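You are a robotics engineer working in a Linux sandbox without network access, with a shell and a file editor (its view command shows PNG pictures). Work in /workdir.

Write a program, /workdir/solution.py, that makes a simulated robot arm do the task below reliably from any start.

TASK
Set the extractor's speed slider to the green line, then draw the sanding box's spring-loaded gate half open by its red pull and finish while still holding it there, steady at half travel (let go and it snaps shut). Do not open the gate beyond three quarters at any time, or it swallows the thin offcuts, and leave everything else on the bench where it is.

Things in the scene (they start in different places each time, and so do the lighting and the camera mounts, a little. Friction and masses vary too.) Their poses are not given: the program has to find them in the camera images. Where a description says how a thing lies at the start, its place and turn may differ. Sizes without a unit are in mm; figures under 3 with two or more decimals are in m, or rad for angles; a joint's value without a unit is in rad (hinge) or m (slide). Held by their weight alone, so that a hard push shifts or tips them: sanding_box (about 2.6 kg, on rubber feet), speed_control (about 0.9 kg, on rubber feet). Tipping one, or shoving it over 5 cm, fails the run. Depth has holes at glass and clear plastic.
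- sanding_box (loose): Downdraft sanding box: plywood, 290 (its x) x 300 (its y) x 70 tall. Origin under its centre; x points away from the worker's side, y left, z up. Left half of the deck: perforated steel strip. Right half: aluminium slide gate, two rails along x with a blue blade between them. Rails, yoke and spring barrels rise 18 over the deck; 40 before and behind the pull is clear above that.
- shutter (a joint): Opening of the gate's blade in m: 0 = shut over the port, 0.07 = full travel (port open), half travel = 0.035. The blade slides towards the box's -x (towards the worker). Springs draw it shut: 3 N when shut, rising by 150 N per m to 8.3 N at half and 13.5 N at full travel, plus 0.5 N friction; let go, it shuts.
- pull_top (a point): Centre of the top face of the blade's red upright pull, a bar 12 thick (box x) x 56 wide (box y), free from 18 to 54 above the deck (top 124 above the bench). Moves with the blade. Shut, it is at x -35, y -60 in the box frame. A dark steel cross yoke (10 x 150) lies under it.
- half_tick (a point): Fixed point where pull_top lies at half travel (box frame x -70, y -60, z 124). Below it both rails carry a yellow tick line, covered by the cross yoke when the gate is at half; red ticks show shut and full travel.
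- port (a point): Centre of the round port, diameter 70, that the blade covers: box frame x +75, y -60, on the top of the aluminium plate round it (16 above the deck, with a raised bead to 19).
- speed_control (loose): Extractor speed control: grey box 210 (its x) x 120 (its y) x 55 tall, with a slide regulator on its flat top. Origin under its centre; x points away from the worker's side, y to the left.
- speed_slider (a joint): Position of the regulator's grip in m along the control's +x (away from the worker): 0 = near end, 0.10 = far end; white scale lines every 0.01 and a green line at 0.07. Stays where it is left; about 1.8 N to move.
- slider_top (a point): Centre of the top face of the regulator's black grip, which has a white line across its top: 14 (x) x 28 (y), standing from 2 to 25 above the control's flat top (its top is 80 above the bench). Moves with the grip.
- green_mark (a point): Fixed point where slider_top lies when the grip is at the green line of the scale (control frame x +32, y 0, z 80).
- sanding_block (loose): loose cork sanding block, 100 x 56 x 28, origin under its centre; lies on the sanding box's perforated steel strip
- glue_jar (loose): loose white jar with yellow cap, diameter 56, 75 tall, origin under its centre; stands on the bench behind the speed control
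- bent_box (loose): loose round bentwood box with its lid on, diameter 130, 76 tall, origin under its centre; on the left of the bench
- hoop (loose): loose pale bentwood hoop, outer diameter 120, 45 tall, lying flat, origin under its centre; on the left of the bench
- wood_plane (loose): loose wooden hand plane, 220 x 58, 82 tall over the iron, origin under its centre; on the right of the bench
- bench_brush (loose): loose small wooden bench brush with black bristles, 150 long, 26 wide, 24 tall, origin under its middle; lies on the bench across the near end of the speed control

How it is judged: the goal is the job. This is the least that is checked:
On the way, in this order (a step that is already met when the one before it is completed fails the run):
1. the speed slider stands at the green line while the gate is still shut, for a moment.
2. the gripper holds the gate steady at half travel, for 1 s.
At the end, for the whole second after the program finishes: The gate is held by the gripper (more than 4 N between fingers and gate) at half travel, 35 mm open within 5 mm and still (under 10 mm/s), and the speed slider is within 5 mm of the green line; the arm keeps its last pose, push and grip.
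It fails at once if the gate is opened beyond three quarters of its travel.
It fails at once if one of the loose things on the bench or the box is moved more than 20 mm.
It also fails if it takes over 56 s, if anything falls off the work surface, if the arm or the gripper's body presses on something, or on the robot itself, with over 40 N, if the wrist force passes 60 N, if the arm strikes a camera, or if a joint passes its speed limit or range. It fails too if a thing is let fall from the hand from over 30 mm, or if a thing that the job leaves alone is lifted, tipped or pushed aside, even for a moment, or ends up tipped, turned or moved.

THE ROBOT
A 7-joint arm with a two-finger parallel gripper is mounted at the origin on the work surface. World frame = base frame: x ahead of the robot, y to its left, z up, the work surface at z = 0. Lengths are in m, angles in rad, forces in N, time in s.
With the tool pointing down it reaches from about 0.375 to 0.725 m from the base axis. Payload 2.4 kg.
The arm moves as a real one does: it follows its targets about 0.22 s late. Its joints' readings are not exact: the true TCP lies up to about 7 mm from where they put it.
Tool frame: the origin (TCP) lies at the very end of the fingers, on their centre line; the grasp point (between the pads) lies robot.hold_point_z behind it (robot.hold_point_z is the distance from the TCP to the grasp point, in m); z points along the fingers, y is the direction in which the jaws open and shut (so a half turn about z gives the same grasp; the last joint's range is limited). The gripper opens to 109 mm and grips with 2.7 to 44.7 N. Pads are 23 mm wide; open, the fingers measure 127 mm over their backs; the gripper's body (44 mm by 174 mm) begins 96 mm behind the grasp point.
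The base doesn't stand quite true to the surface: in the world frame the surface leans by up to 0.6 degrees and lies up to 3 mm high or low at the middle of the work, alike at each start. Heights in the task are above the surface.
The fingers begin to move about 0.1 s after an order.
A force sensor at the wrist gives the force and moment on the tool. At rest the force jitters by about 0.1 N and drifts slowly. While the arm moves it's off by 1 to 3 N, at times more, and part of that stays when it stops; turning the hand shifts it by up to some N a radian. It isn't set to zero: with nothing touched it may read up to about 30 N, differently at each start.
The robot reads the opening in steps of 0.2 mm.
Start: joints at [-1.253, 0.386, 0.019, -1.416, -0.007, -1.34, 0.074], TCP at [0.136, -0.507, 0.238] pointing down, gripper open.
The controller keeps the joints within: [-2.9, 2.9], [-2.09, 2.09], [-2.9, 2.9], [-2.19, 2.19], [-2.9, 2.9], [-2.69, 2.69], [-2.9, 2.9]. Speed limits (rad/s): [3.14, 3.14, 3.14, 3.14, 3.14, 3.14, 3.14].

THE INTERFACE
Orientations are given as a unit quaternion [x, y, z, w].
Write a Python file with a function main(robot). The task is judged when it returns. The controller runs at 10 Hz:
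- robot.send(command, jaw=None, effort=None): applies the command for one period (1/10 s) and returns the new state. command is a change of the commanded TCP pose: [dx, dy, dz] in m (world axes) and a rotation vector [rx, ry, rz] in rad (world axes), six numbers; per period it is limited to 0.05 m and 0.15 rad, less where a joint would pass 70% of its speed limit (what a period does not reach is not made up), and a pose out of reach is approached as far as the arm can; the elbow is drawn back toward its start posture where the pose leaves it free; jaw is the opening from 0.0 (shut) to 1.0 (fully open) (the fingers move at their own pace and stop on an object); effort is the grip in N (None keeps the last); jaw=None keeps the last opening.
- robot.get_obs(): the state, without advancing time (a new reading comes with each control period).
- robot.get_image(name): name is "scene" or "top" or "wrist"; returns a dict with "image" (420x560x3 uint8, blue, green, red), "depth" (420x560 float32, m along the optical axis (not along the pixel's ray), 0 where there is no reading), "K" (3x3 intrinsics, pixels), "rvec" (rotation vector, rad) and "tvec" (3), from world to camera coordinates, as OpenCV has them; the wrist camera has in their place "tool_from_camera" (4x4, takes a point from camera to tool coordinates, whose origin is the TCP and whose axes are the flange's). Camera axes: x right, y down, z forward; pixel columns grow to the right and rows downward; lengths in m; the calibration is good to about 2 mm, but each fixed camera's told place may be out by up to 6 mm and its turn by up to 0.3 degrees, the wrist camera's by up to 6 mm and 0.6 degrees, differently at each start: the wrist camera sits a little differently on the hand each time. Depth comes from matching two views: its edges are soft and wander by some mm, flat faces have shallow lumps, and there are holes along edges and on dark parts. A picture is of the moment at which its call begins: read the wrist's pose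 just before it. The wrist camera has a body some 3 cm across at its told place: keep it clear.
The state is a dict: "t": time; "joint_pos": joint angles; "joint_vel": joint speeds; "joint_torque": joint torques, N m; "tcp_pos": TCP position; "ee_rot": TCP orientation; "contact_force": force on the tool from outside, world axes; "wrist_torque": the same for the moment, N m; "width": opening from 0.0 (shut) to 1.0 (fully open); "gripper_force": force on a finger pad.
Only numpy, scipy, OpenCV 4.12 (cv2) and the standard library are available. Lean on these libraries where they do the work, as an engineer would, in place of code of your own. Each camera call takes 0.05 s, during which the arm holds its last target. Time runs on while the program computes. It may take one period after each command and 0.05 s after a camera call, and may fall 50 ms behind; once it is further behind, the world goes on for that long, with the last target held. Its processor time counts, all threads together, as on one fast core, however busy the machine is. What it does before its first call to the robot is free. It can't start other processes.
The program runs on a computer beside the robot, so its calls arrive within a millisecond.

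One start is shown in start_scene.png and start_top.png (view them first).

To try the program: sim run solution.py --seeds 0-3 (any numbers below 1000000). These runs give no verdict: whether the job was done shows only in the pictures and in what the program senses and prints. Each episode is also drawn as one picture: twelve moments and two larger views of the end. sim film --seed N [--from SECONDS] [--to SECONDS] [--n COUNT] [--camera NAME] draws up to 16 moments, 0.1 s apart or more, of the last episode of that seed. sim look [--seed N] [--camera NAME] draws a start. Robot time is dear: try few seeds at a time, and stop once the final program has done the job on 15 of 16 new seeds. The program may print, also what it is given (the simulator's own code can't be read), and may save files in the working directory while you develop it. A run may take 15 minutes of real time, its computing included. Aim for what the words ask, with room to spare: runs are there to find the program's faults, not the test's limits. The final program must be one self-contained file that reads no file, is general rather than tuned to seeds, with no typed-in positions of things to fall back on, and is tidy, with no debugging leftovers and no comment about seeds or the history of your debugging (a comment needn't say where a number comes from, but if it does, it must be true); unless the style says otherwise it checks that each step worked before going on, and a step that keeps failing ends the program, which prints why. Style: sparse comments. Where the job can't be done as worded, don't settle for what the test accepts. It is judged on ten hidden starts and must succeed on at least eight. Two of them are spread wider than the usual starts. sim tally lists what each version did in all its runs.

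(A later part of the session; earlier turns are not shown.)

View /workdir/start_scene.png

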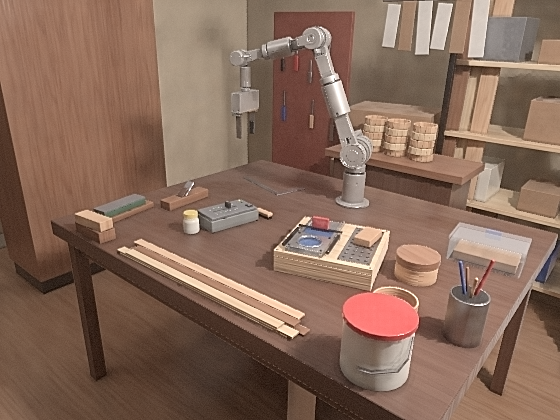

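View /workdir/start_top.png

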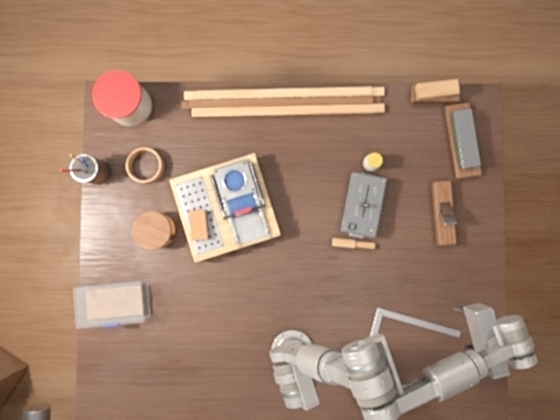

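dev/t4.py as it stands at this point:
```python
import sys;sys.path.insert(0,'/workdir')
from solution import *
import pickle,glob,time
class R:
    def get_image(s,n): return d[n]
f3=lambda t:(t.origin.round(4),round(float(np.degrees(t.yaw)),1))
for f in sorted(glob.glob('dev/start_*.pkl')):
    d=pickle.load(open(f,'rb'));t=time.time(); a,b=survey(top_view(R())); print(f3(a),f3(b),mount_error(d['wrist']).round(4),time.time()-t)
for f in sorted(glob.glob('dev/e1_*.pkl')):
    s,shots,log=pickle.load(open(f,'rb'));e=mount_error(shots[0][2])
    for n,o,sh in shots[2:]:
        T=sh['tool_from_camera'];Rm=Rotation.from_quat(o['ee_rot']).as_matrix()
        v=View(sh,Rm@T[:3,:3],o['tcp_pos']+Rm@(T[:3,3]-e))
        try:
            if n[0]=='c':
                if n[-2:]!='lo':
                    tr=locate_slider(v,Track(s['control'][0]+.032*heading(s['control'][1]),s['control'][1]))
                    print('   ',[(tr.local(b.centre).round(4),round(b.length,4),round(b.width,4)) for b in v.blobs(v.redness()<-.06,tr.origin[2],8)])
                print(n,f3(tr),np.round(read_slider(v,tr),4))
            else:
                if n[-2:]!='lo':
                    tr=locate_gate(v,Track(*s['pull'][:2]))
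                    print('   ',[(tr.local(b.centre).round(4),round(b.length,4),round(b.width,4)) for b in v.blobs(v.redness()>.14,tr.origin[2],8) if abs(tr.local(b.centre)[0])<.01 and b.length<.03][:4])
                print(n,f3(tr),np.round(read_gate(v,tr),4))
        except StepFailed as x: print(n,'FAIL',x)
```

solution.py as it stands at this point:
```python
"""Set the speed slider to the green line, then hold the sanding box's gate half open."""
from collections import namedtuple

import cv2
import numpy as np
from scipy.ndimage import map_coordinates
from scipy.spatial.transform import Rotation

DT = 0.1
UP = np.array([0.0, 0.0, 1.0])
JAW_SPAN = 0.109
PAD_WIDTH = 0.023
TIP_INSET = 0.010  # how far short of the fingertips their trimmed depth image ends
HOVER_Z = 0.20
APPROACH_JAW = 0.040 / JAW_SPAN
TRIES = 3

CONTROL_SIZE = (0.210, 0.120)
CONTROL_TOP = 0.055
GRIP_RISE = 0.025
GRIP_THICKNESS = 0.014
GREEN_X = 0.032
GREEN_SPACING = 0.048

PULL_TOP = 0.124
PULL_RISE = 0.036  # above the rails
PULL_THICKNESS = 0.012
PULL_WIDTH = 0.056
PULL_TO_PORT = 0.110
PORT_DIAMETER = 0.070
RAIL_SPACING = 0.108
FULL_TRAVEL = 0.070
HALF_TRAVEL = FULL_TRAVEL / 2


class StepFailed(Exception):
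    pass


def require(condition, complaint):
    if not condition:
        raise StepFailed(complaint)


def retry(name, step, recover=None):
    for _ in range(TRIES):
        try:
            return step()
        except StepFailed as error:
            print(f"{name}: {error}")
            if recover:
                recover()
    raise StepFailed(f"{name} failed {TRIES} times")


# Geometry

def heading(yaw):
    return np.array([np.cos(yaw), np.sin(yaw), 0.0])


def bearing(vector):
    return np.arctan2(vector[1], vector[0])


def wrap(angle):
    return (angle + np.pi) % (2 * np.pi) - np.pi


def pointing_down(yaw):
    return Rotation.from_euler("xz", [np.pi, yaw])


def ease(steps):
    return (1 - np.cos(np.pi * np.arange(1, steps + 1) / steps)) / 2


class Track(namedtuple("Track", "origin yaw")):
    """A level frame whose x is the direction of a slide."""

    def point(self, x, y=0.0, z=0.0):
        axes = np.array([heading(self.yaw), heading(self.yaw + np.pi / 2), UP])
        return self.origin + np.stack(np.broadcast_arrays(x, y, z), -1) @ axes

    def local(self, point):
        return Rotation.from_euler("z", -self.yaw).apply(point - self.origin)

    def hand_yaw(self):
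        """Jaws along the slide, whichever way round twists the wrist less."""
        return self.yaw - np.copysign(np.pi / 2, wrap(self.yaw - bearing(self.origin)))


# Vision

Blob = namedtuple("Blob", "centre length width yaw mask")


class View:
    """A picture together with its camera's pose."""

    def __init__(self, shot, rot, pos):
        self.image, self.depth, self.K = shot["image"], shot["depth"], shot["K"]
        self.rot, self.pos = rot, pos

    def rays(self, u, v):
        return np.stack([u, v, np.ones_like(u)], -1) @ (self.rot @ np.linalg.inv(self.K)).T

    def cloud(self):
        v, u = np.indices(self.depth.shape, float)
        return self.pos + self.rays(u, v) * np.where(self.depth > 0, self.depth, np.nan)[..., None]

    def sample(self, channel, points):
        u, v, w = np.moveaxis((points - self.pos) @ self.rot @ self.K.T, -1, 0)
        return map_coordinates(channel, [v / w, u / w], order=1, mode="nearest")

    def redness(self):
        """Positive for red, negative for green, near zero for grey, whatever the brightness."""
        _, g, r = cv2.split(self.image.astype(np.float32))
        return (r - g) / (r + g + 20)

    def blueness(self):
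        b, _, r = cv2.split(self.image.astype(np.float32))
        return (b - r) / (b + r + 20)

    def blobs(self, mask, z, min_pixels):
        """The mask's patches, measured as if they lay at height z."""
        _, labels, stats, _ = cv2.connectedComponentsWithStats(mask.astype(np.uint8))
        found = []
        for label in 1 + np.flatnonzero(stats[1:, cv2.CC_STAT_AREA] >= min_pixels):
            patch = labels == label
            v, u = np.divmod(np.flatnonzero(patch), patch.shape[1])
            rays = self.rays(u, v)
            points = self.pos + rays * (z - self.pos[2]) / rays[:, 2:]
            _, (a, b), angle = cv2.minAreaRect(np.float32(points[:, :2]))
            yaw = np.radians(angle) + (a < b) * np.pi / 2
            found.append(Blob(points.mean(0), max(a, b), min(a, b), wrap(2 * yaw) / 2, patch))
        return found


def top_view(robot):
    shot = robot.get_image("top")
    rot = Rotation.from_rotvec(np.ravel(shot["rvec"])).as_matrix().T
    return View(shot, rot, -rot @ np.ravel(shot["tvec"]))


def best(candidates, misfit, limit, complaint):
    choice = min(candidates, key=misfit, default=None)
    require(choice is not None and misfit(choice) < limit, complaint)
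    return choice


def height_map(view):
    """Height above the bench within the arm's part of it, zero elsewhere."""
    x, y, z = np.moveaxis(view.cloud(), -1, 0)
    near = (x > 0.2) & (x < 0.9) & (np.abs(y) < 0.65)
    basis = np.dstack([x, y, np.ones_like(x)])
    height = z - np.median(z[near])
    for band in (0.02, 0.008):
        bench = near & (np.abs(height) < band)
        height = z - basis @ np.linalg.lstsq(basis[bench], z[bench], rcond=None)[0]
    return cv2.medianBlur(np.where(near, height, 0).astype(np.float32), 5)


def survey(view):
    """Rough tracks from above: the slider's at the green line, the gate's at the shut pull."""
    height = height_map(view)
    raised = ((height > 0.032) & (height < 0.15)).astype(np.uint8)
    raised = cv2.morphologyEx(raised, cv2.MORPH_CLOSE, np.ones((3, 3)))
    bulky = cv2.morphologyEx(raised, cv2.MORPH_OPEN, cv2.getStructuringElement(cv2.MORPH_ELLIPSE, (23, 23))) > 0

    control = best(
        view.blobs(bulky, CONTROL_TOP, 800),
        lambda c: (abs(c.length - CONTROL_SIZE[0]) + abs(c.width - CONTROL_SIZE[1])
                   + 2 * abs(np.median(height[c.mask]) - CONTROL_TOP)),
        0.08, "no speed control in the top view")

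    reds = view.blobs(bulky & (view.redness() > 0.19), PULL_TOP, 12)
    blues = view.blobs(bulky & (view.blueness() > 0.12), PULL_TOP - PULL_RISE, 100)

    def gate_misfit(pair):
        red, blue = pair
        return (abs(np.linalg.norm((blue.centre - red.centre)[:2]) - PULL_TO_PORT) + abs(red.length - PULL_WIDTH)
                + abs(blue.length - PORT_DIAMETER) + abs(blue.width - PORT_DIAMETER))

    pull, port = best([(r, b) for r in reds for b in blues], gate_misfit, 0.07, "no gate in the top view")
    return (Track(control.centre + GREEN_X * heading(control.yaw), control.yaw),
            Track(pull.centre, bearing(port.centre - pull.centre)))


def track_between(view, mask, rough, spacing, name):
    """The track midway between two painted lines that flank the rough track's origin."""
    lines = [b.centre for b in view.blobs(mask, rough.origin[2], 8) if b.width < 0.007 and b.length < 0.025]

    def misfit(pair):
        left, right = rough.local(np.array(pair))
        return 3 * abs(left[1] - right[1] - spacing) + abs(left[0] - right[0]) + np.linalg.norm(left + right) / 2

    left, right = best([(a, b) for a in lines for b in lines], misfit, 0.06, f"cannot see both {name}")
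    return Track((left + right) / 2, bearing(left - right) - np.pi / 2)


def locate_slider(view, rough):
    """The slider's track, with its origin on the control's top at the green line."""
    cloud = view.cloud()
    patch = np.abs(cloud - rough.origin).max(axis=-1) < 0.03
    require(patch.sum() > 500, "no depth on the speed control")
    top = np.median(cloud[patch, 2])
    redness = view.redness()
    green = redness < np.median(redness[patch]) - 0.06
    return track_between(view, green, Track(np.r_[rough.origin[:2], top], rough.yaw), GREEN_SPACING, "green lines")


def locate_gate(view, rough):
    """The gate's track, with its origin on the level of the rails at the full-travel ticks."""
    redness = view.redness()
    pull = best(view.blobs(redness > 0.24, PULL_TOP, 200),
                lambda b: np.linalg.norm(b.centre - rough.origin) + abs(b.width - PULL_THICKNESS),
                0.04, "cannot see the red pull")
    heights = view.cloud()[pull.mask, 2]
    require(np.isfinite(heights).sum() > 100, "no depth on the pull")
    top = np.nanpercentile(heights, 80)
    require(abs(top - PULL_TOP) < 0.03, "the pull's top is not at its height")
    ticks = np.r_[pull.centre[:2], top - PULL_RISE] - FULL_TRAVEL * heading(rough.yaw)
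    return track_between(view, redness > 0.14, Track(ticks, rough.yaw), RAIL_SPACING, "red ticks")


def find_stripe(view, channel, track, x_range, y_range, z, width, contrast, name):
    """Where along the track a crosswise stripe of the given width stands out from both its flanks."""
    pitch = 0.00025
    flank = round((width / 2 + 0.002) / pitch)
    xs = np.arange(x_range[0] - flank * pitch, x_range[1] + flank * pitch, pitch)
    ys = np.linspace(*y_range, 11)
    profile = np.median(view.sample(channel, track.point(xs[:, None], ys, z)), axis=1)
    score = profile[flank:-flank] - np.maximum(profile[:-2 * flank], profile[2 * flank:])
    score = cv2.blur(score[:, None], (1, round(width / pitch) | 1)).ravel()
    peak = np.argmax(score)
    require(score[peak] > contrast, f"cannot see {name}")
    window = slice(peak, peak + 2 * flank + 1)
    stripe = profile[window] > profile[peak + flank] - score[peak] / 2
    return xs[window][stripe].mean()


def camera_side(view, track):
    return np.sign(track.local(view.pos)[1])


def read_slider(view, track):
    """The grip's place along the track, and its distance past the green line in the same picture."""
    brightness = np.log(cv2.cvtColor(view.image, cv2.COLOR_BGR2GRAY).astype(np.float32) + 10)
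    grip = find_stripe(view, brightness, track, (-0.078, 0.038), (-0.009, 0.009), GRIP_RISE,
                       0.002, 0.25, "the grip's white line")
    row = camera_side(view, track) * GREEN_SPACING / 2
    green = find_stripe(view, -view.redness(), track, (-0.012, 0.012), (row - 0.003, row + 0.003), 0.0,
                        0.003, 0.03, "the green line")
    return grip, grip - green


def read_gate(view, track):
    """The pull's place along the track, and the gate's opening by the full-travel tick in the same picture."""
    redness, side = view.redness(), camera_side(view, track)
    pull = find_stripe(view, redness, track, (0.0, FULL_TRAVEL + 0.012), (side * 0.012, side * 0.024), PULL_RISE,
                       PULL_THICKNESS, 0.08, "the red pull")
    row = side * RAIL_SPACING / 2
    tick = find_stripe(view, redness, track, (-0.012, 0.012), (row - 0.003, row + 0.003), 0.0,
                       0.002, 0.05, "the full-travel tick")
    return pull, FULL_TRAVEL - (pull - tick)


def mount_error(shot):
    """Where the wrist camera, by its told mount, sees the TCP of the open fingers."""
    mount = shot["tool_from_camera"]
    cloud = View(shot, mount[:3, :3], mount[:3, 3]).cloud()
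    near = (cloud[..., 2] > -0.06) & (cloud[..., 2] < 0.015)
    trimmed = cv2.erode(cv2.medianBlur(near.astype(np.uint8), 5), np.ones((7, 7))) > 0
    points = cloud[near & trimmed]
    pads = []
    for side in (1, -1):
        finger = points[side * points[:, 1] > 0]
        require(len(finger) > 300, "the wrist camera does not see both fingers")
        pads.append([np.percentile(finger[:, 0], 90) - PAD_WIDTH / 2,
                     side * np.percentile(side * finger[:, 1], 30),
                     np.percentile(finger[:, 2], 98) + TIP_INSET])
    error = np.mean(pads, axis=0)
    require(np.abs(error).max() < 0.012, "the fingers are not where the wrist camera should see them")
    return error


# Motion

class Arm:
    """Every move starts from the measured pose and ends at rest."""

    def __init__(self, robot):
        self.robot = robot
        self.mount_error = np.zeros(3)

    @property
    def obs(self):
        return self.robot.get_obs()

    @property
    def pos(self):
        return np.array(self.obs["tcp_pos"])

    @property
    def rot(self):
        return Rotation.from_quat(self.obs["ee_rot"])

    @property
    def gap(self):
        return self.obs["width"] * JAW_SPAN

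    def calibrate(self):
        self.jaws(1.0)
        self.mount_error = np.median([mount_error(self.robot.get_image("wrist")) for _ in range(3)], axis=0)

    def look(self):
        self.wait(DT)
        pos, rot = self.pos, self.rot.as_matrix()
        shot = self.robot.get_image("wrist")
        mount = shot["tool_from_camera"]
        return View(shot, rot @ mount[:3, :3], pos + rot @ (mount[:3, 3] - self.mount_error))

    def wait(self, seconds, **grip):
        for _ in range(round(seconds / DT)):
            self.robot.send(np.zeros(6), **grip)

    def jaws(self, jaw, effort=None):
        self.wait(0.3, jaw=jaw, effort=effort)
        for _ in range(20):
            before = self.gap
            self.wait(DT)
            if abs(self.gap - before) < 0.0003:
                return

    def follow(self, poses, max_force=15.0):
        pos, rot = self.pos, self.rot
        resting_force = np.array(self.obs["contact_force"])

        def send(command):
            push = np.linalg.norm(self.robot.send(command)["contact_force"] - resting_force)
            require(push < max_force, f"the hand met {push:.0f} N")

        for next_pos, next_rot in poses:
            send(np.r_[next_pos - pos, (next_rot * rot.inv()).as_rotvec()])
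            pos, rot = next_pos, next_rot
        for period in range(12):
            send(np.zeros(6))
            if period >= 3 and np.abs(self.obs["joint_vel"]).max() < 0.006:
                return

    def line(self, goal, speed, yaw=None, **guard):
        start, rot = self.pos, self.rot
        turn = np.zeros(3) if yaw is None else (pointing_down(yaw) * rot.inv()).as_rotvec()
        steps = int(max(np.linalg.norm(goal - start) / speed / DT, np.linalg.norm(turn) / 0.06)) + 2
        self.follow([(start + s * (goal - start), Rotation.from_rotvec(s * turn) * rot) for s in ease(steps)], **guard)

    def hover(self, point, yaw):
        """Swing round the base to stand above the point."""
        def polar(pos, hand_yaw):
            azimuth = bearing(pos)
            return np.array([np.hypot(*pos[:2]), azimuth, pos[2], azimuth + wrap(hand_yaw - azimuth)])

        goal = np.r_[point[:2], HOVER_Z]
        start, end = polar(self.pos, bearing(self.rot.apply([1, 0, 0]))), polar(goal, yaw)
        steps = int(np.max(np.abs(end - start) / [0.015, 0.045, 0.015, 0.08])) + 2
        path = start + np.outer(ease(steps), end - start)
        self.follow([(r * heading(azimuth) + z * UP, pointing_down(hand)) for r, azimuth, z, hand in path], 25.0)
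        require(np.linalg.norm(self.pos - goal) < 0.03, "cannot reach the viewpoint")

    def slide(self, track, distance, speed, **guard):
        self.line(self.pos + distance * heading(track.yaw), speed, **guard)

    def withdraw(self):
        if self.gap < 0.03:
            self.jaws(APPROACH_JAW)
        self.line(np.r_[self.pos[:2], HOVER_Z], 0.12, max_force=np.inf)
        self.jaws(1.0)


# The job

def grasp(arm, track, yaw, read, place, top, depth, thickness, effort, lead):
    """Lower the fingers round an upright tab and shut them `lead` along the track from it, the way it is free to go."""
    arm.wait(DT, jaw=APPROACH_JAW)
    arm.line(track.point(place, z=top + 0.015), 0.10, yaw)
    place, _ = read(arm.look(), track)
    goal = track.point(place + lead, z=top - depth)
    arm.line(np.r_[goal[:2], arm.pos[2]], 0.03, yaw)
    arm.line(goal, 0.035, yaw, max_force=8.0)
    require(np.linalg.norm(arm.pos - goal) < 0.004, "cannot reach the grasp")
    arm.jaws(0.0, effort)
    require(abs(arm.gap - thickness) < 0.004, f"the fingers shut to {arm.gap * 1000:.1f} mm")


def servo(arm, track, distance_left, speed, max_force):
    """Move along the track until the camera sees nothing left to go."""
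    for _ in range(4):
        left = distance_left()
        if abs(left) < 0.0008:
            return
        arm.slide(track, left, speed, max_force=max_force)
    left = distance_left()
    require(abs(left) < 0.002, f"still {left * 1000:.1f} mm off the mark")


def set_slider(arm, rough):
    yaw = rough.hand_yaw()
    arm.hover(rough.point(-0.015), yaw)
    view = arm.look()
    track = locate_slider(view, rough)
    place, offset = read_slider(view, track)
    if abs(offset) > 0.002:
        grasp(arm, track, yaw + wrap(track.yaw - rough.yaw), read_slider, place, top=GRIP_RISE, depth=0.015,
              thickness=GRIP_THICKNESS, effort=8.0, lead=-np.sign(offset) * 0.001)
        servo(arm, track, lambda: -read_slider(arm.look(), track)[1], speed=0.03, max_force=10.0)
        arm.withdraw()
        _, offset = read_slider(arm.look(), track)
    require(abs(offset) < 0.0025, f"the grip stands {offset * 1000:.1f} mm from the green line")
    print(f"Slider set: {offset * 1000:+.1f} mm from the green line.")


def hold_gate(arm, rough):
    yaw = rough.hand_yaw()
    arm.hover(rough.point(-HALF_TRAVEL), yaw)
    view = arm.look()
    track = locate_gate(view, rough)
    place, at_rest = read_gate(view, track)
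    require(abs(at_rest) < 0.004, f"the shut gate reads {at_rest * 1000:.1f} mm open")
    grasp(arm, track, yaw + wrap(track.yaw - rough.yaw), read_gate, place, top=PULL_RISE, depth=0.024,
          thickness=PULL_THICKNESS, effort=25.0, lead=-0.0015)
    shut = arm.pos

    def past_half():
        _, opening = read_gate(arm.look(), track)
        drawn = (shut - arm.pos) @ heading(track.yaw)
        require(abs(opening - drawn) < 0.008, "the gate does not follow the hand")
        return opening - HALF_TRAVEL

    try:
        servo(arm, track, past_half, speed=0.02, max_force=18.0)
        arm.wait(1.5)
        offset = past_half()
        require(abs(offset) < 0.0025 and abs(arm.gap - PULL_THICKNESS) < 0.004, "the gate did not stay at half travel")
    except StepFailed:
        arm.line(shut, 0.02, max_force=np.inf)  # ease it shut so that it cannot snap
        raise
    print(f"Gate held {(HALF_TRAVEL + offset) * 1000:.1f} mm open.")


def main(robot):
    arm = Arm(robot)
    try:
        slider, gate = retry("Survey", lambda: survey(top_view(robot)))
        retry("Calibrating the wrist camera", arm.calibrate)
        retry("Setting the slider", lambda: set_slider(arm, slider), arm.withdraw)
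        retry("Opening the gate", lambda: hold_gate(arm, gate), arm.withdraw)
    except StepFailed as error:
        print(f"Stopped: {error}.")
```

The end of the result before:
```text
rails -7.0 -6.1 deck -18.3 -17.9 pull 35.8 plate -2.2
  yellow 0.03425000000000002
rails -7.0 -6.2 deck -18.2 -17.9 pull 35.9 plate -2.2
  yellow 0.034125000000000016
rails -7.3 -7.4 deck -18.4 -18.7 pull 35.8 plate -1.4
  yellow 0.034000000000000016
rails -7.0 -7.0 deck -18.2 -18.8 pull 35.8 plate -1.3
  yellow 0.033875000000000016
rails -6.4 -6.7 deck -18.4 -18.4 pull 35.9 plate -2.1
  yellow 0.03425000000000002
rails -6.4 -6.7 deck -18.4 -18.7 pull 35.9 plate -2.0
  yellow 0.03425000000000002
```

```bash
cd /workdir; sed -i 's/^PULL_RISE = 0.036.*/PULL_RISE = 0.042  # above the painted faces of the rails/; s/^RAIL_SPACING = .*/RAIL_SPACING = 0.107/; s/^GREEN_SPACING = .*/GREEN_SPACING = 0.052/; s/b.width < 0.007/b.width < 0.008/' solution.py
python3 dev/t4.py | grep -E '^(pull|contr)'
cat > dev/tail.py <<'E'

import pickle,time
_main=main
class Spy:
    def __init__(s,r): s.r=r;s.log=[];s.shots=[]
    def get_obs(s): return s.r.get_obs()
    def send(s,c,**k):
        o=s.r.send(c,**k);s.log.append((c,k,o));return o
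    def get_image(s,n):
        o=s.r.get_obs();i=s.r.get_image(n);s.shots.append((n,o,i));return i
def _w(f):
    def g(v,t):
        r=f(v,t);print(f.__name__,round(SP.r.get_obs()['t'],1),np.round(np.array(r)*1e3,1),'gap',round(SP.r.get_obs()['width']*109,1));return r
    return g
read_gate=_w(read_gate);read_slider=_w(read_slider)
def main(robot):
    global SP
    SP=Spy(robot);_main(SP)
    SP.get_image('wrist')
    pickle.dump((SP.log,SP.shots),open('/workdir/dev/run_%d.pkl'%(time.time()*1000),'wb'))
E
cat solution.py dev/tail.py > dev/spy.py; sim run dev/spy.py --seeds 0-2
```

```text
controlhi (array([0.514 , 0.0899, 0.0621]), 19.3) [-0.0452 -0.0454]
controlmid (array([0.5145, 0.0897, 0.0618]), 19.4) [-0.0454 -0.0454]
controllo (array([0.5145, 0.0897, 0.0618]), 19.4) [-0.0451 -0.0451]
pullhi (array([ 0.4433, -0.3933,  0.0882]), 12.5) [0.0698 0.0002]
pullmid (array([ 0.4433, -0.3933,  0.0881]), 12.6) [0.0698 0.0002]
pulllo (array([ 0.4433, -0.3933,  0.0881]), 12.6) [0.0699 0.0002]
controlhi (array([0.6139, 0.2058, 0.0647]), -6.7) [-0.0327 -0.0327]
controlmid (array([0.6146, 0.206 , 0.0644]), -6.6) [-0.0327 -0.0327]
controllo (array([0.6146, 0.206 , 0.0644]), -6.6) [-0.0325 -0.0327]
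pullhi (array([ 0.3888, -0.2315,  0.0895]), 15.5) [0.0691 0.0009]
pullmid (array([ 0.3885, -0.2313,  0.0893]), 15.5) [0.0691 0.0009]
pulllo (array([ 0.3885, -0.2313,  0.0893]), 15.5) [0.0689 0.001 ]
controlhi (array([ 0.5382, -0.2454,  0.0613]), -18.2) [-0.0471 -0.0472]
controlmid (array([ 0.5378, -0.2457,  0.0611]), -18.2) [-0.047  -0.0471]
controllo (array([ 0.5378, -0.2457,  0.0611]), -18.2) [-0.0472 -0.0472]
pullhi (array([0.4457, 0.1263, 0.0888]), 10.1) [0.0696 0.0002]
pullmid (array([0.4458, 0.1267, 0.0888]), 10.1) [0.0696 0.0004]
pulllo (array([0.4458, 0.1267, 0.0888]), 10.1) [0.0696 0.0005]
seed 0: ran (36.3 s, 0.25 s of it while the program computed)
  peaks (forces smoothed over 0.04 s; joint_speed as a share of its limit): {'wrist_N': 12.28, 'joint_speed': 0.31}
  printed:
    read_slider 4.5 [-41.7 -41.7] gap 109.0
    read_slider 7.1 [-42.5 -41.9] gap 40.1
    read_slider 9.8 [-42.2 -41.2] gap 14.1
    read_slider 11.8 [0.3 1.5] gap 14.1
    read_slider 12.6 [0.5 1.9] gap 14.1
    read_slider 13.3 [0.5 1.8] gap 13.9
    read_slider 14.1 [0.5 1.8] gap 13.9
    read_slider 17.4 [1.8 1.6] gap 109.0
    Slider set: +1.6 mm from the green line.
    read_gate 23.3 [69.8  0.2] gap 109.0
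    read_gate 25.6 [70.8 -0.6] gap 40.1
    read_gate 30.1 [70.1  0.5] gap 11.9
    read_gate 32.5 [36.8 34.1] gap 11.9
    read_gate 33.3 [35.8 35. ] gap 11.9
    read_gate 35.0 [35.1 35.4] gap 11.9
    Gate held 35.4 mm open.
seed 1: ran (34.4 s)
  peaks (forces smoothed over 0.04 s; joint_speed as a share of its limit): {'wrist_N': 8.05, 'joint_speed': 0.24}
  printed:
    read_slider 5.8 [-31.7 -31.6] gap 109.0
    read_slider 8.4 [-31.4 -31.7] gap 40.1
    read_slider 12.7 [-31.  -31.6] gap 14.1
    read_slider 14.4 [1.4 1.3] gap 14.1
    read_slider 15.2 [1.5 1.3] gap 13.9
    read_slider 15.9 [1.5 1.3] gap 13.9
    read_slider 16.6 [1.5 1.4] gap 13.9
    read_slider 20.0 [1.1 1.3] gap 109.0
    Slider set: +1.3 mm from the green line.
    Opening the gate: cannot see both red ticks
    Opening the gate: cannot see both red ticks
    Opening the gate: cannot see both red ticks
    Stopped: Opening the gate failed 3 times.
seed 2: ran (28.77 s, 0.12 s of it while the program computed)
  peaks (forces smoothed over 0.04 s; joint_speed as a share of its limit): {'wrist_N': 3.51, 'joint_speed': 0.22}
  printed:
    read_slider 5.3 [-45.1 -45.4] gap 109.0
    read_slider 8.0 [-44.9 -45.4] gap 40.1
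    read_slider 12.2 [-44.7 -45.4] gap 14.1
    read_slider 14.5 [1.3 0.5] gap 14.1
    read_slider 17.9 [1. 1.] gap 109.0
    Slider set: +1.0 mm from the green line.
    Opening the gate: cannot see the red pull
    Opening the gate: cannot see the red pull
    Opening the gate: cannot see the red pull
    Stopped: Opening the gate failed 3 times.
seed 0 drawn, picture: /workdir/pics/film_12_0.png
seed 1 drawn, picture: /workdir/pics/film_12_1.png
seed 2 drawn, picture: /workdir/pics/film_12_2.png
3 run
```

```bash
cd /workdir; cat > dev/v3.py <<'E'
import pickle,glob,cv2,sys,numpy as np
np.set_printoptions(suppress=True,linewidth=150)
fs=sorted(glob.glob('dev/run_*.pkl'))[-3:]
rows=[]
for f in fs:
    log,shots=pickle.load(open(f,'rb'));print(f,len(shots),log[-1][2]['t'])
    rows.append(np.hstack([shots[i][2]['image'] for i in(7,-5,-2)]))
    if abs(log[-1][2]['t']-36.2)<.3:L=log
cv2.imwrite('dev/a.png',np.vstack(rows))
cmd=np.zeros(3);f0=L[60][2]['contact_force']
for c,k,o in L:
    cmd+=c[:3]
    if 7<o['t']<14.5 or 25.5<o['t']<34: print(round(o['t'],2),(c[:3]*1e3).round(1),((o['tcp_pos']-cmd-L[0][2]['tcp_pos'])*1e3).round(1),(o['contact_force']-f0).round(1),round(o['width']*109,1),round(o['gripper_force'],1),np.abs(o['joint_vel']).max().round(4))
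E
python3 dev/v3.py
```

View /workdir/dev/a.png

```text
dev/run_1799219404951.pkl 13 27.4167
dev/run_1799219409595.pkl 16 33.05
dev/run_1799219412219.pkl 19 34.9
Traceback (most recent call last):
  File "/workdir/dev/v3.py", line 10, in <module>
    cmd=np.zeros(3);f0=L[60][2]['contact_force']
                       ^
NameError: name 'L' is not defined
```

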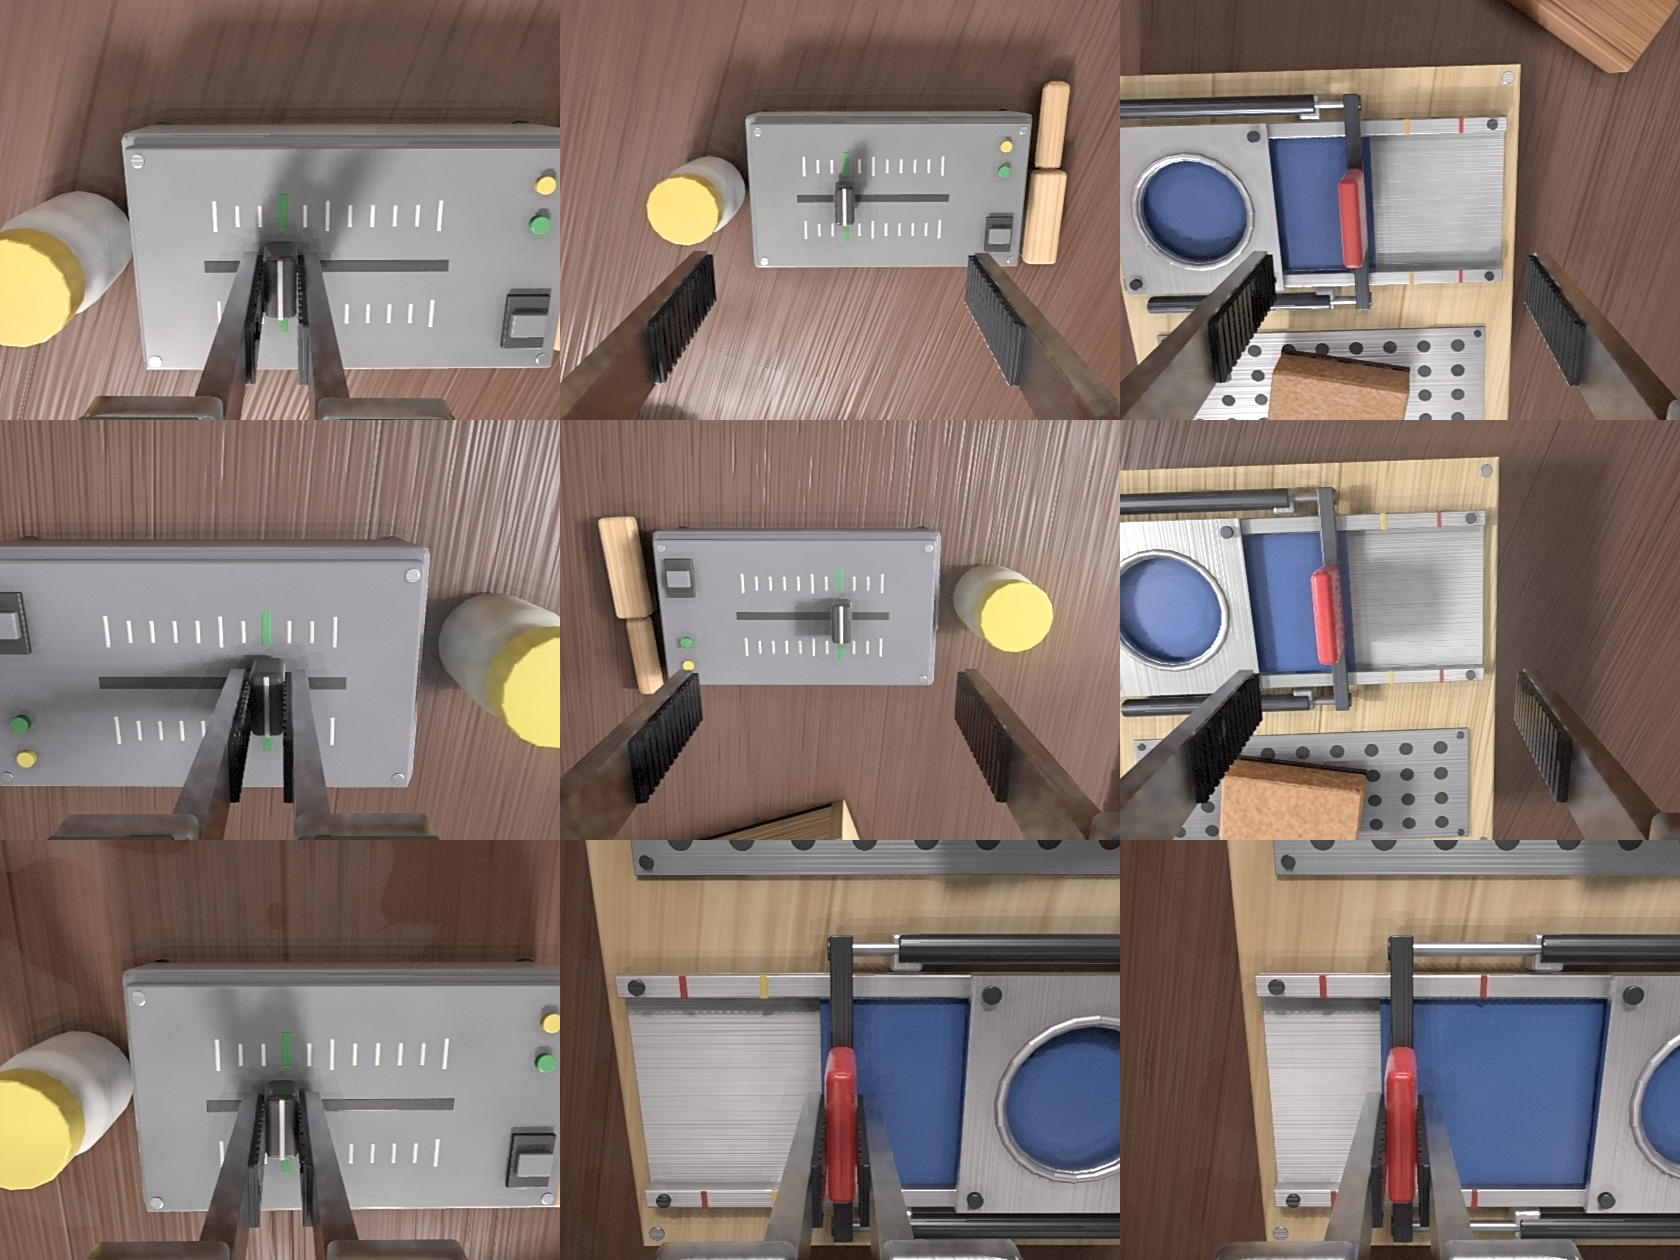

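```bash
cd /workdir; sed -i 's/-36.2/-34.9/' dev/v3.py; python3 dev/v3.py; cat > dev/t6.py <<'E'
import sys;sys.path.insert(0,'/workdir')
from solution import *
import pickle,glob
rows=[]
for f in sorted(glob.glob('dev/run_*.pkl')):
    log,shots=pickle.load(open(f,'rb'))
    im=shots[-2][2]['image'].astype(np.float32);b,g,r=cv2.split(im)
    a=(r-g)/(r+g+20); c=(r-2*g+b)/(r+2*g+b+40)*2
    rows.append(np.hstack([cv2.applyColorMap(np.clip((x+.1)/.6*255,0,255).astype('u1'),cv2.COLORMAP_TURBO) for x in(a,c)]))
cv2.imwrite('dev/b.png',np.vstack(rows))
E
python3 dev/t6.py
```

View /workdir/dev/b.png

```text
dev/run_1799219404951.pkl 13 27.4167
dev/run_1799219409595.pkl 16 33.05
dev/run_1799219412219.pkl 19 34.9
7.05 [0. 0. 0.] [-3.4 -1.2  0.9] [ 0.1 -0.2  0.2] 40.1 0.0 0.0075
7.2 [ 0.4 -0.1  0. ] [-3.9 -1.1  0.8] [ 0.   0.1 -0.1] 40.1 0.0 0.0054
7.3 [ 0.4 -0.1  0. ] [-4.3 -1.1  0.7] [-0.   0.1 -0. ] 40.1 0.0 0.0056
7.4 [0. 0. 0.] [-3.9 -1.1  0.9] [ 0.  -0.1  0.3] 40.1 0.0 0.011
7.5 [0. 0. 0.] [-3.5 -1.2  1. ] [ 0.1 -0.3  0.1] 40.1 0.0 0.0063
7.6 [0. 0. 0.] [-3.2 -1.3  1.1] [ 0.1 -0.1  0. ] 40.1 0.0 0.0056
7.7 [0. 0. 0.] [-3.1 -1.3  1.1] [ 0.1 -0.1  0. ] 40.1 0.0 0.0053
7.8 [-0.   0.  -0.7] [-3.  -1.3  1.9] [ 0.4  0.2 -0. ] 40.1 0.0 0.0062
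7.9 [-0.   0.  -2.1] [-2.8 -1.4  3.8] [-0.   0.2  0.1] 40.1 0.0 0.0161
8.0 [-0.   0.  -3.3] [-2.1 -1.5  6.4] [-0.2 -0.1  0.1] 40.1 0.0 0.037
8.1 [-0.1  0.  -4.2] [-1.3 -1.7  9. ] [0.3 0.2 0.6] 40.1 0.0 0.0563
8.2 [-0.1  0.  -4.6] [-1.8 -1.6 10.2] [-0.3  0.   0.3] 40.1 0.0 0.0797
8.3 [-0.1  0.  -4.6] [-2.2 -1.5 10.7] [ 0.5 -0.3  0.1] 40.1 0.0 0.0925
8.4 [-0.1  0.  -4.2] [-2.5 -1.4 10.4] [-0.  -0.4  0.5] 40.1 0.0 0.0966
8.5 [-0.   0.  -3.3] [-2.6 -1.4  9.4] [0.2 0.1 0. ] 40.1 0.0 0.0935
8.6 [-0.   0.  -2.1] [-2.8 -1.4  7.6] [ 0.2 -0.5 -0.2] 40.1 0.0 0.079
8.7 [-0.   0.  -0.7] [-2.9 -1.3  5.2] [ 0.1 -0.4  0.1] 40.1 0.0 0.0575
8.8 [0. 0. 0.] [-2.9 -1.3  3.1] [ 0.3 -0.1 -0.1] 40.1 0.0 0.0336
8.9 [0. 0. 0.] [-2.9 -1.3  2.1] [-0.2 -0.2 -0.1] 40.1 0.0 0.0168
9.0 [0. 0. 0.] [-2.9 -1.4  1.6] [-0.1 -0.3  0.1] 40.1 0.0 0.0067
9.1 [0. 0. 0.] [-2.9 -1.4  1.4] [-0.2 -0.   0.1] 40.1 0.0 0.0038
9.2 [0. 0. 0.] [-2.9 -1.3  1.3] [-0.1 -0.3  0. ] 40.1 0.0 0.0032
9.3 [0. 0. 0.] [-2.9 -1.3  1.3] [-0.  -0.3  0.1] 30.8 0.0 0.0034
9.4 [0. 0. 0.] [-3.  -1.3  1.2] [ 0.7 -0.4  0.5] 16.9 1.0 0.1032
9.5 [0. 0. 0.] [-4.5 -1.2  1.2] [-1.5  0.3  1.8] 14.1 8.0 0.0079
9.6 [0. 0. 0.] [-4.3 -1.2  1.2] [-1.6  0.2  2. ] 14.1 8.0 0.0128
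9.7 [0. 0. 0.] [-3.9 -1.3  1.2] [-1.8  0.1  1.7] 14.1 8.0 0.0097
9.85 [ 0.5 -0.   0. ] [-4.1 -1.3  1.2] [-1.6  0.3  2.6] 14.1 8.0 0.0038
9.95 [ 1.3 -0.   0. ] [-5.4 -1.3  1.2] [-1.8  0.3  4.7] 14.1 8.0 0.0024
10.05 [ 2.2 -0.   0. ] [-6.7 -1.3  1.2] [-2.   0.8  4.6] 14.1 8.0 0.0366
10.15 [ 2.9 -0.   0. ] [-8.1 -1.3  1.2] [-1.8  1.2  4.5] 14.1 8.0 0.0614
10.25 [ 3.5 -0.   0. ] [-9.5 -1.3  1.2] [-2.7  1.2  5.1] 14.1 8.0 0.0853
10.35 [ 3.9 -0.   0. ] [-10.5  -1.3   1.2] [-2.   0.4  4.6] 14.1 8.0 0.1056
10.45 [ 4.2 -0.   0. ] [-11.2  -1.4   1.2] [-2.2  1.3  4.6] 14.1 8.0 0.1214
10.55 [ 4.3 -0.   0. ] [-11.6  -1.4   1.3] [-1.7  0.8  5.4] 14.1 8.0 0.1337
10.65 [ 4.2 -0.   0. ] [-11.8  -1.5   1.3] [-1.7  0.5  5.7] 14.1 8.0 0.1406
10.75 [ 3.9 -0.   0. ] [-11.5  -1.5   1.3] [-2.4  0.3  5.7] 14.1 8.0 0.1425
10.85 [ 3.5 -0.   0. ] [-10.9  -1.6   1.4] [-2.3  0.3  4.9] 14.1 8.0 0.1372
10.95 [ 2.9 -0.   0. ] [-10.   -1.6   1.4] [-1.5  0.4  5.3] 14.1 8.0 0.1271
11.05 [ 2.2 -0.   0. ] [-8.7 -1.6  1.4] [-1.3  0.8  5.5] 14.1 8.0 0.1106
11.15 [ 1.3 -0.   0. ] [-7.2 -1.7  1.4] [-2.2  0.7  5. ] 14.1 8.0 0.0891
11.25 [ 0.5 -0.   0. ] [-5.4 -1.7  1.4] [-1.9  0.6  5.5] 14.1 8.0 0.0625
11.35 [0. 0. 0.] [-4.  -1.7  1.5] [-2.1  0.5  5.4] 14.1 8.0 0.0362
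11.45 [0. 0. 0.] [-3.3 -1.7  1.5] [-2.1  0.6  5.2] 14.1 8.0 0.0176
11.55 [0. 0. 0.] [-3.  -1.7  1.5] [-1.7  0.8  5.4] 14.1 8.0 0.0081
11.65 [0. 0. 0.] [-2.8 -1.7  1.5] [-1.9  0.8  5.5] 14.1 8.0 0.003
11.75 [0. 0. 0.] [-2.8 -1.7  1.5] [-1.8  0.4  5.4] 14.1 8.0 0.0033
11.9 [-0.7  0.   0. ] [-2.  -1.7  1.5] [-1.7  0.6  5.2] 14.1 8.0 0.0006
12.0 [-0.7  0.   0. ] [-1.3 -1.7  1.5] [-1.9  0.7  5.4] 14.1 8.0 0.0008
12.1 [0. 0. 0.] [-1.2 -1.7  1.5] [-1.9  0.5  5.1] 14.1 8.0 0.0079
12.2 [0. 0. 0.] [-1.  -1.8  1.4] [-1.7  0.8  6.4] 14.1 8.0 0.0031
12.3 [0. 0. 0.] [-1.  -1.8  1.4] [-2.   1.1  7.2] 14.1 8.0 0.0017
12.4 [0. 0. 0.] [-1.  -1.8  1.4] [-2.   1.   7.8] 14.1 8.0 0.0009
12.5 [0. 0. 0.] [-0.9 -1.8  1.4] [-1.7  0.9  7.8] 14.1 8.0 0.0006
12.65 [-0.9  0.   0. ] [-0.  -1.8  1.4] [-1.7  1.   8.6] 14.1 8.0 0.0039
12.75 [-0.9  0.   0. ] [ 0.9 -1.8  1.4] [-1.8  1.  10.4] 13.9 8.0 0.0169
12.85 [0. 0. 0.] [ 0.9 -1.8  1.4] [-0.9  0.8  9.7] 13.9 8.0 0.0212
12.95 [0. 0. 0.] [ 0.9 -1.7  1.4] [-0.3  0.5  9.1] 13.9 8.0 0.0105
13.05 [0. 0. 0.] [ 0.9 -1.7  1.4] [0.1 0.4 9.1] 13.9 8.0 0.0059
13.15 [0. 0. 0.] [ 0.9 -1.7  1.4] [0.3 0.3 9.1] 13.9 8.0 0.0027
13.25 [0. 0. 0.] [ 0.9 -1.7  1.4] [0.1 0.4 9.3] 13.9 8.0 0.0012
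13.4 [-0.9  0.   0. ] [ 1.8 -1.7  1.3] [0.  0.4 9.2] 13.9 8.0 0.0069
13.5 [-0.9  0.   0. ] [ 2.7 -1.8  1.3] [0.1 0.3 9.1] 13.9 8.0 0.0222
13.6 [0. 0. 0.] [ 2.7 -1.7  1.3] [-0.1  0.1  9. ] 13.9 8.0 0.0249
13.7 [0. 0. 0.] [ 2.7 -1.7  1.3] [0.7 0.1 8.6] 13.9 8.0 0.0129
13.8 [0. 0. 0.] [ 2.7 -1.7  1.3] [ 0.7 -0.1  8.6] 13.9 8.0 0.0051
13.9 [0. 0. 0.] [ 2.7 -1.7  1.3] [ 0.9 -0.1  8.6] 13.9 8.0 0.0038
14.0 [0. 0. 0.] [ 2.7 -1.7  1.3] [1.2 0.1 8.4] 13.9 8.0 0.0006
14.15 [0. 0. 0.] [ 2.7 -1.7  1.3] [1.  0.2 8.5] 13.9 8.0 0.0013
14.25 [0. 0. 0.] [-0.8 -0.8 -0.1] [ 0.1 -0.3  0.2] 23.0 0.0 0.0805
14.35 [0. 0. 0.] [-1.9 -0.7 -0.7] [ 0.  -0.3  0. ] 36.2 0.0 0.0172
14.45 [0. 0. 0.] [-1.5 -1.  -0.7] [-0.1 -0.2 -0.2] 39.6 0.0 0.0321
25.65 [-0.2  0.   0. ] [-2.7 -1.3  1.2] [ -4.  -11.7   0.2] 40.1 0.0 0.0312
25.75 [-0.2  0.   0. ] [-2.6 -1.4  1.2] [ -4.2 -11.8   0.4] 40.1 0.0 0.0316
25.85 [0. 0. 0.] [-2.7 -1.4  1.2] [ -4.1 -11.8   0.3] 40.1 0.0 0.0323
25.95 [0. 0. 0.] [-2.9 -1.4  1.2] [ -4.  -11.5   0.3] 40.1 0.0 0.0332
26.05 [0. 0. 0.] [-2.9 -1.3  1.2] [ -4.  -11.6   0.4] 40.1 0.0 0.0324
26.15 [0. 0. 0.] [-2.9 -1.3  1.2] [ -4.1 -11.8   0.3] 40.1 0.0 0.032
26.25 [0. 0. 0.] [-3.  -1.3  1.2] [ -3.8 -11.6   0.3] 40.1 0.0 0.031
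26.35 [0. 0. 0.] [-2.9 -1.3  1.2] [ -3.9 -11.7   0.3] 40.1 0.0 0.0286
26.45 [0. 0. 0.] [-2.9 -1.3  1.2] [ -4.1 -11.7   0.2] 40.1 0.0 0.0283
26.55 [0. 0. 0.] [-2.9 -1.3  1.2] [ -4. -12.  -0.] 40.1 0.0 0.0275
26.65 [0. 0. 0.] [-2.9 -1.3  1.2] [ -3.9 -11.8   0.2] 40.1 0.0 0.0262
26.75 [0. 0. 0.] [-2.9 -1.3  1.2] [ -4.  -11.7   0.3] 40.1 0.0 0.0253
26.85 [0. 0. 0.] [-2.9 -1.3  1.2] [ -4.3 -11.5   0.3] 40.1 0.0 0.0254
26.95 [0. 0. 0.] [-2.9 -1.3  1.2] [ -4.2 -12.    0.2] 40.1 0.0 0.0239
27.05 [-0.  -0.  -0.6] [-2.9 -1.3  1.8] [ -4.3 -11.8   0.3] 40.1 0.0 0.0231
27.15 [-0.  -0.  -1.7] [-3.  -1.3  3.2] [ -4.  -11.9   0.3] 40.1 0.0 0.022
27.25 [-0.  -0.  -2.7] [-2.5 -1.2  5.3] [ -3.8 -12.1  -0.2] 40.1 0.0 0.034
27.35 [-0.  -0.  -3.5] [-1.5 -0.8  7.8] [ -3.7 -11.6   0. ] 40.1 0.0 0.057
27.45 [-0.  -0.  -4.2] [-1.8 -0.9  9.2] [ -4.  -11.8   0.6] 40.1 0.0 0.0766
27.55 [-0.  -0.  -4.6] [-2.2 -1.  10.1] [ -3.9 -11.4  -0.2] 40.1 0.0 0.0957
27.65 [-0.  -0.  -4.7] [-2.5 -1.2 10.7] [ -4.1 -11.9   0.4] 40.1 0.0 0.1088
27.75 [-0.  -0.  -4.6] [-2.7 -1.2 10.8] [ -4.2 -11.8   0.6] 40.1 0.0 0.1164
27.85 [-0.  -0.  -4.2] [-2.8 -1.3 10.4] [ -4.6 -11.8   0.3] 40.1 0.0 0.1154
27.95 [-0.  -0.  -3.5] [-2.9 -1.3  9.6] [ -4.  -12.2   0.4] 40.1 0.0 0.1092
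28.05 [-0.  -0.  -2.7] [-2.9 -1.3  8.2] [ -3.9 -11.7   0.7] 40.1 0.0 0.0969
28.15 [-0.  -0.  -1.7] [-2.9 -1.3  6.5] [ -3.4 -11.7  -0.8] 40.1 0.0 0.0779
28.25 [-0.  -0.  -0.6] [-2.9 -1.3  4.4] [ -4.1 -11.9  -0.3] 40.1 0.0 0.0556
28.35 [0. 0. 0.] [-2.9 -1.3  2.8] [ -4.  -11.7   0. ] 40.1 0.0 0.0309
28.45 [0. 0. 0.] [-2.9 -1.3  1.9] [ -4.2 -11.6   0.2] 40.1 0.0 0.0149
28.55 [0. 0. 0.] [-2.9 -1.3  1.5] [ -3.8 -11.7  -0.1] 40.1 0.0 0.0139
28.65 [0. 0. 0.] [-2.9 -1.3  1.4] [ -3.5 -12.    0.2] 40.1 0.0 0.0133
28.75 [0. 0. 0.] [-3.  -1.4  1.2] [ -4.1 -11.8   0. ] 40.1 0.0 0.0123
28.85 [0. 0. 0.] [-3.1 -1.4  1.2] [ -3.7 -11.7   0.1] 40.1 0.0 0.0123
28.95 [0. 0. 0.] [-3.2 -1.4  1.1] [ -3.7 -11.5   0.1] 40.1 0.0 0.0124
29.05 [0. 0. 0.] [-3.3 -1.5  1. ] [ -4.2 -11.5   0.3] 40.1 0.0 0.0114
29.15 [0. 0. 0.] [-3.4 -1.5  0.9] [ -3.7 -11.8   0.1] 40.1 0.0 0.011
29.25 [0. 0. 0.] [-3.5 -1.6  0.9] [ -4.2 -11.5   0.2] 40.1 0.0 0.0108
29.35 [0. 0. 0.] [-3.6 -1.6  0.8] [ -3.7 -11.5   0.6] 40.1 0.0 0.0098
29.45 [0. 0. 0.] [-3.7 -1.6  0.8] [ -4.1 -11.5   0.2] 40.1 0.0 0.01
29.55 [0. 0. 0.] [-3.5 -1.6  0.9] [ -4.  -11.5  -0.1] 40.1 0.0 0.0095
29.65 [0. 0. 0.] [-3.2 -1.5  1. ] [ -3.9 -11.6  -0.3] 30.8 0.0 0.009
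29.75 [0. 0. 0.] [-3.1 -1.4  1.1] [ -3.7 -11.4   0.1] 16.9 0.0 0.0092
29.85 [0. 0. 0.] [-1.3 -0.9  1.2] [ -1.1 -10.1  -3.1] 11.9 25.0 0.0084
29.95 [0. 0. 0.] [-1.4 -0.9  1.2] [ -0.5 -10.4  -4. ] 11.9 25.0 0.0108
30.05 [0. 0. 0.] [-1.8 -1.   1.2] [ -0.3 -10.3  -4.2] 11.9 25.0 0.0092
30.2 [-0.2 -0.1  0. ] [-2.  -1.1  1.2] [ -0.3 -10.6  -4.6] 11.9 25.0 0.0066
30.3 [-0.7 -0.2  0. ] [-1.5 -1.   1.2] [ -0.3 -10.5  -5. ] 11.9 25.0 0.0069
30.4 [-1.1 -0.3  0. ] [-0.5 -0.7  1.2] [ -0.2 -10.4  -5.4] 11.9 25.0 0.0084
30.5 [-1.5 -0.4  0. ] [ 0.7 -0.4  1.2] [ -0.1 -10.1  -1.3] 11.9 25.0 0.0149
30.6 [-1.9 -0.5  0. ] [ 1.6 -0.2  1.1] [  0.2 -10.5   0.5] 11.9 25.0 0.044
30.7 [-2.2 -0.5  0. ] [ 2.  -0.   1.1] [ 0.1 -9.8 -0. ] 11.9 25.0 0.0578
30.8 [-2.4 -0.6  0. ] [2.3 0.1 1.1] [ 0.5 -9.8 -0.9] 11.9 25.0 0.0637
30.9 [-2.6 -0.6  0. ] [2.7 0.2 1.1] [  1.  -10.   -1.3] 11.9 25.0 0.0668
31.0 [-2.7 -0.7  0. ] [3.1 0.3 1.1] [ 1.2 -9.8 -1.7] 11.9 25.0 0.0706
31.1 [-2.8 -0.7  0. ] [3.5 0.5 1.1] [ 1.7 -9.7 -1.9] 11.9 25.0 0.0735
31.2 [-2.7 -0.7  0. ] [3.7 0.6 1.1] [ 2.2 -9.4 -2.7] 11.9 25.0 0.076
31.3 [-2.6 -0.6  0. ] [3.8 0.6 1.1] [ 2.5 -8.9 -3.3] 11.9 25.0 0.0759
31.4 [-2.4 -0.6  0. ] [3.7 0.7 1. ] [ 2.6 -9.4 -3.6] 11.9 25.0 0.0734
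31.5 [-2.2 -0.5  0. ] [3.5 0.6 1. ] [ 2.9 -8.9 -4. ] 11.9 25.0 0.0694
31.6 [-1.9 -0.5  0. ] [3.1 0.6 1. ] [ 3.4 -9.4 -4.5] 11.9 25.0 0.0635
31.7 [-1.5 -0.4  0. ] [2.6 0.5 1. ] [ 3.9 -8.8 -5. ] 11.9 25.0 0.0559
31.8 [-1.1 -0.3  0. ] [1.9 0.3 1. ] [ 4.2 -9.1 -5.1] 11.9 25.0 0.0472
31.9 [-0.7 -0.2  0. ] [1.2 0.2 1. ] [ 4.1 -8.9 -5.9] 11.9 25.0 0.0365
32.0 [-0.2 -0.1  0. ] [ 0.3 -0.   1. ] [ 4.4 -8.7 -5.7] 11.9 25.0 0.0244
32.1 [0. 0. 0.] [-0.4 -0.2  1. ] [ 4.3 -8.8 -5.8] 11.9 25.0 0.014
32.2 [0. 0. 0.] [-0.7 -0.3  1. ] [ 4.5 -8.8 -5.7] 11.9 25.0 0.0066
32.3 [0. 0. 0.] [-0.9 -0.3  1. ] [ 4.7 -8.9 -5.6] 11.9 25.0 0.0068
32.4 [0. 0. 0.] [-0.9 -0.3  1. ] [ 4.3 -8.5 -5.8] 11.9 25.0 0.0058
32.5 [0. 0. 0.] [-1.  -0.3  1. ] [ 4.3 -8.4 -5.8] 11.9 25.0 0.006
32.65 [-0.4 -0.1  0. ] [-0.6 -0.2  1. ] [ 4.5 -8.9 -6. ] 11.9 25.0 0.0049
32.75 [-0.4 -0.1  0. ] [-0.3 -0.1  1. ] [ 4.7 -8.8 -5.5] 11.9 25.0 0.0067
32.85 [0. 0. 0.] [-0.5 -0.2  1. ] [ 4.  -9.  -5.7] 11.9 25.0 0.0067
32.95 [0. 0. 0.] [-0.8 -0.2  1. ] [ 4.6 -8.7 -5.9] 11.9 25.0 0.0052
33.05 [0. 0. 0.] [-0.9 -0.3  1. ] [ 4.5 -8.6 -5.5] 11.9 25.0 0.005
33.15 [0. 0. 0.] [-0.9 -0.3  1. ] [ 4.6 -8.7 -5.6] 11.9 25.0 0.0052
33.25 [0. 0. 0.] [-0.9 -0.3  1. ] [ 4.5 -8.6 -5.8] 11.9 25.0 0.0043
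33.4 [0. 0. 0.] [-1.  -0.3  1. ] [ 4.5 -8.5 -6.4] 11.9 25.0 0.0027
33.5 [0. 0. 0.] [-1.  -0.3  1. ] [ 4.7 -8.7 -6.2] 11.9 25.0 0.0027
33.6 [0. 0. 0.] [-1.1 -0.3  1. ] [ 4.8 -8.9 -6.8] 11.9 25.0 0.0037
33.7 [0. 0. 0.] [-1.1 -0.3  1. ] [ 4.7 -8.7 -6.8] 11.9 25.0 0.0036
33.8 [0. 0. 0.] [-1.1 -0.3  1. ] [ 4.7 -8.7 -7.3] 11.9 25.0 0.0036
33.9 [0. 0. 0.] [-1.1 -0.3  1. ] [ 4.7 -8.8 -7.5] 11.9 25.0 0.0034
```

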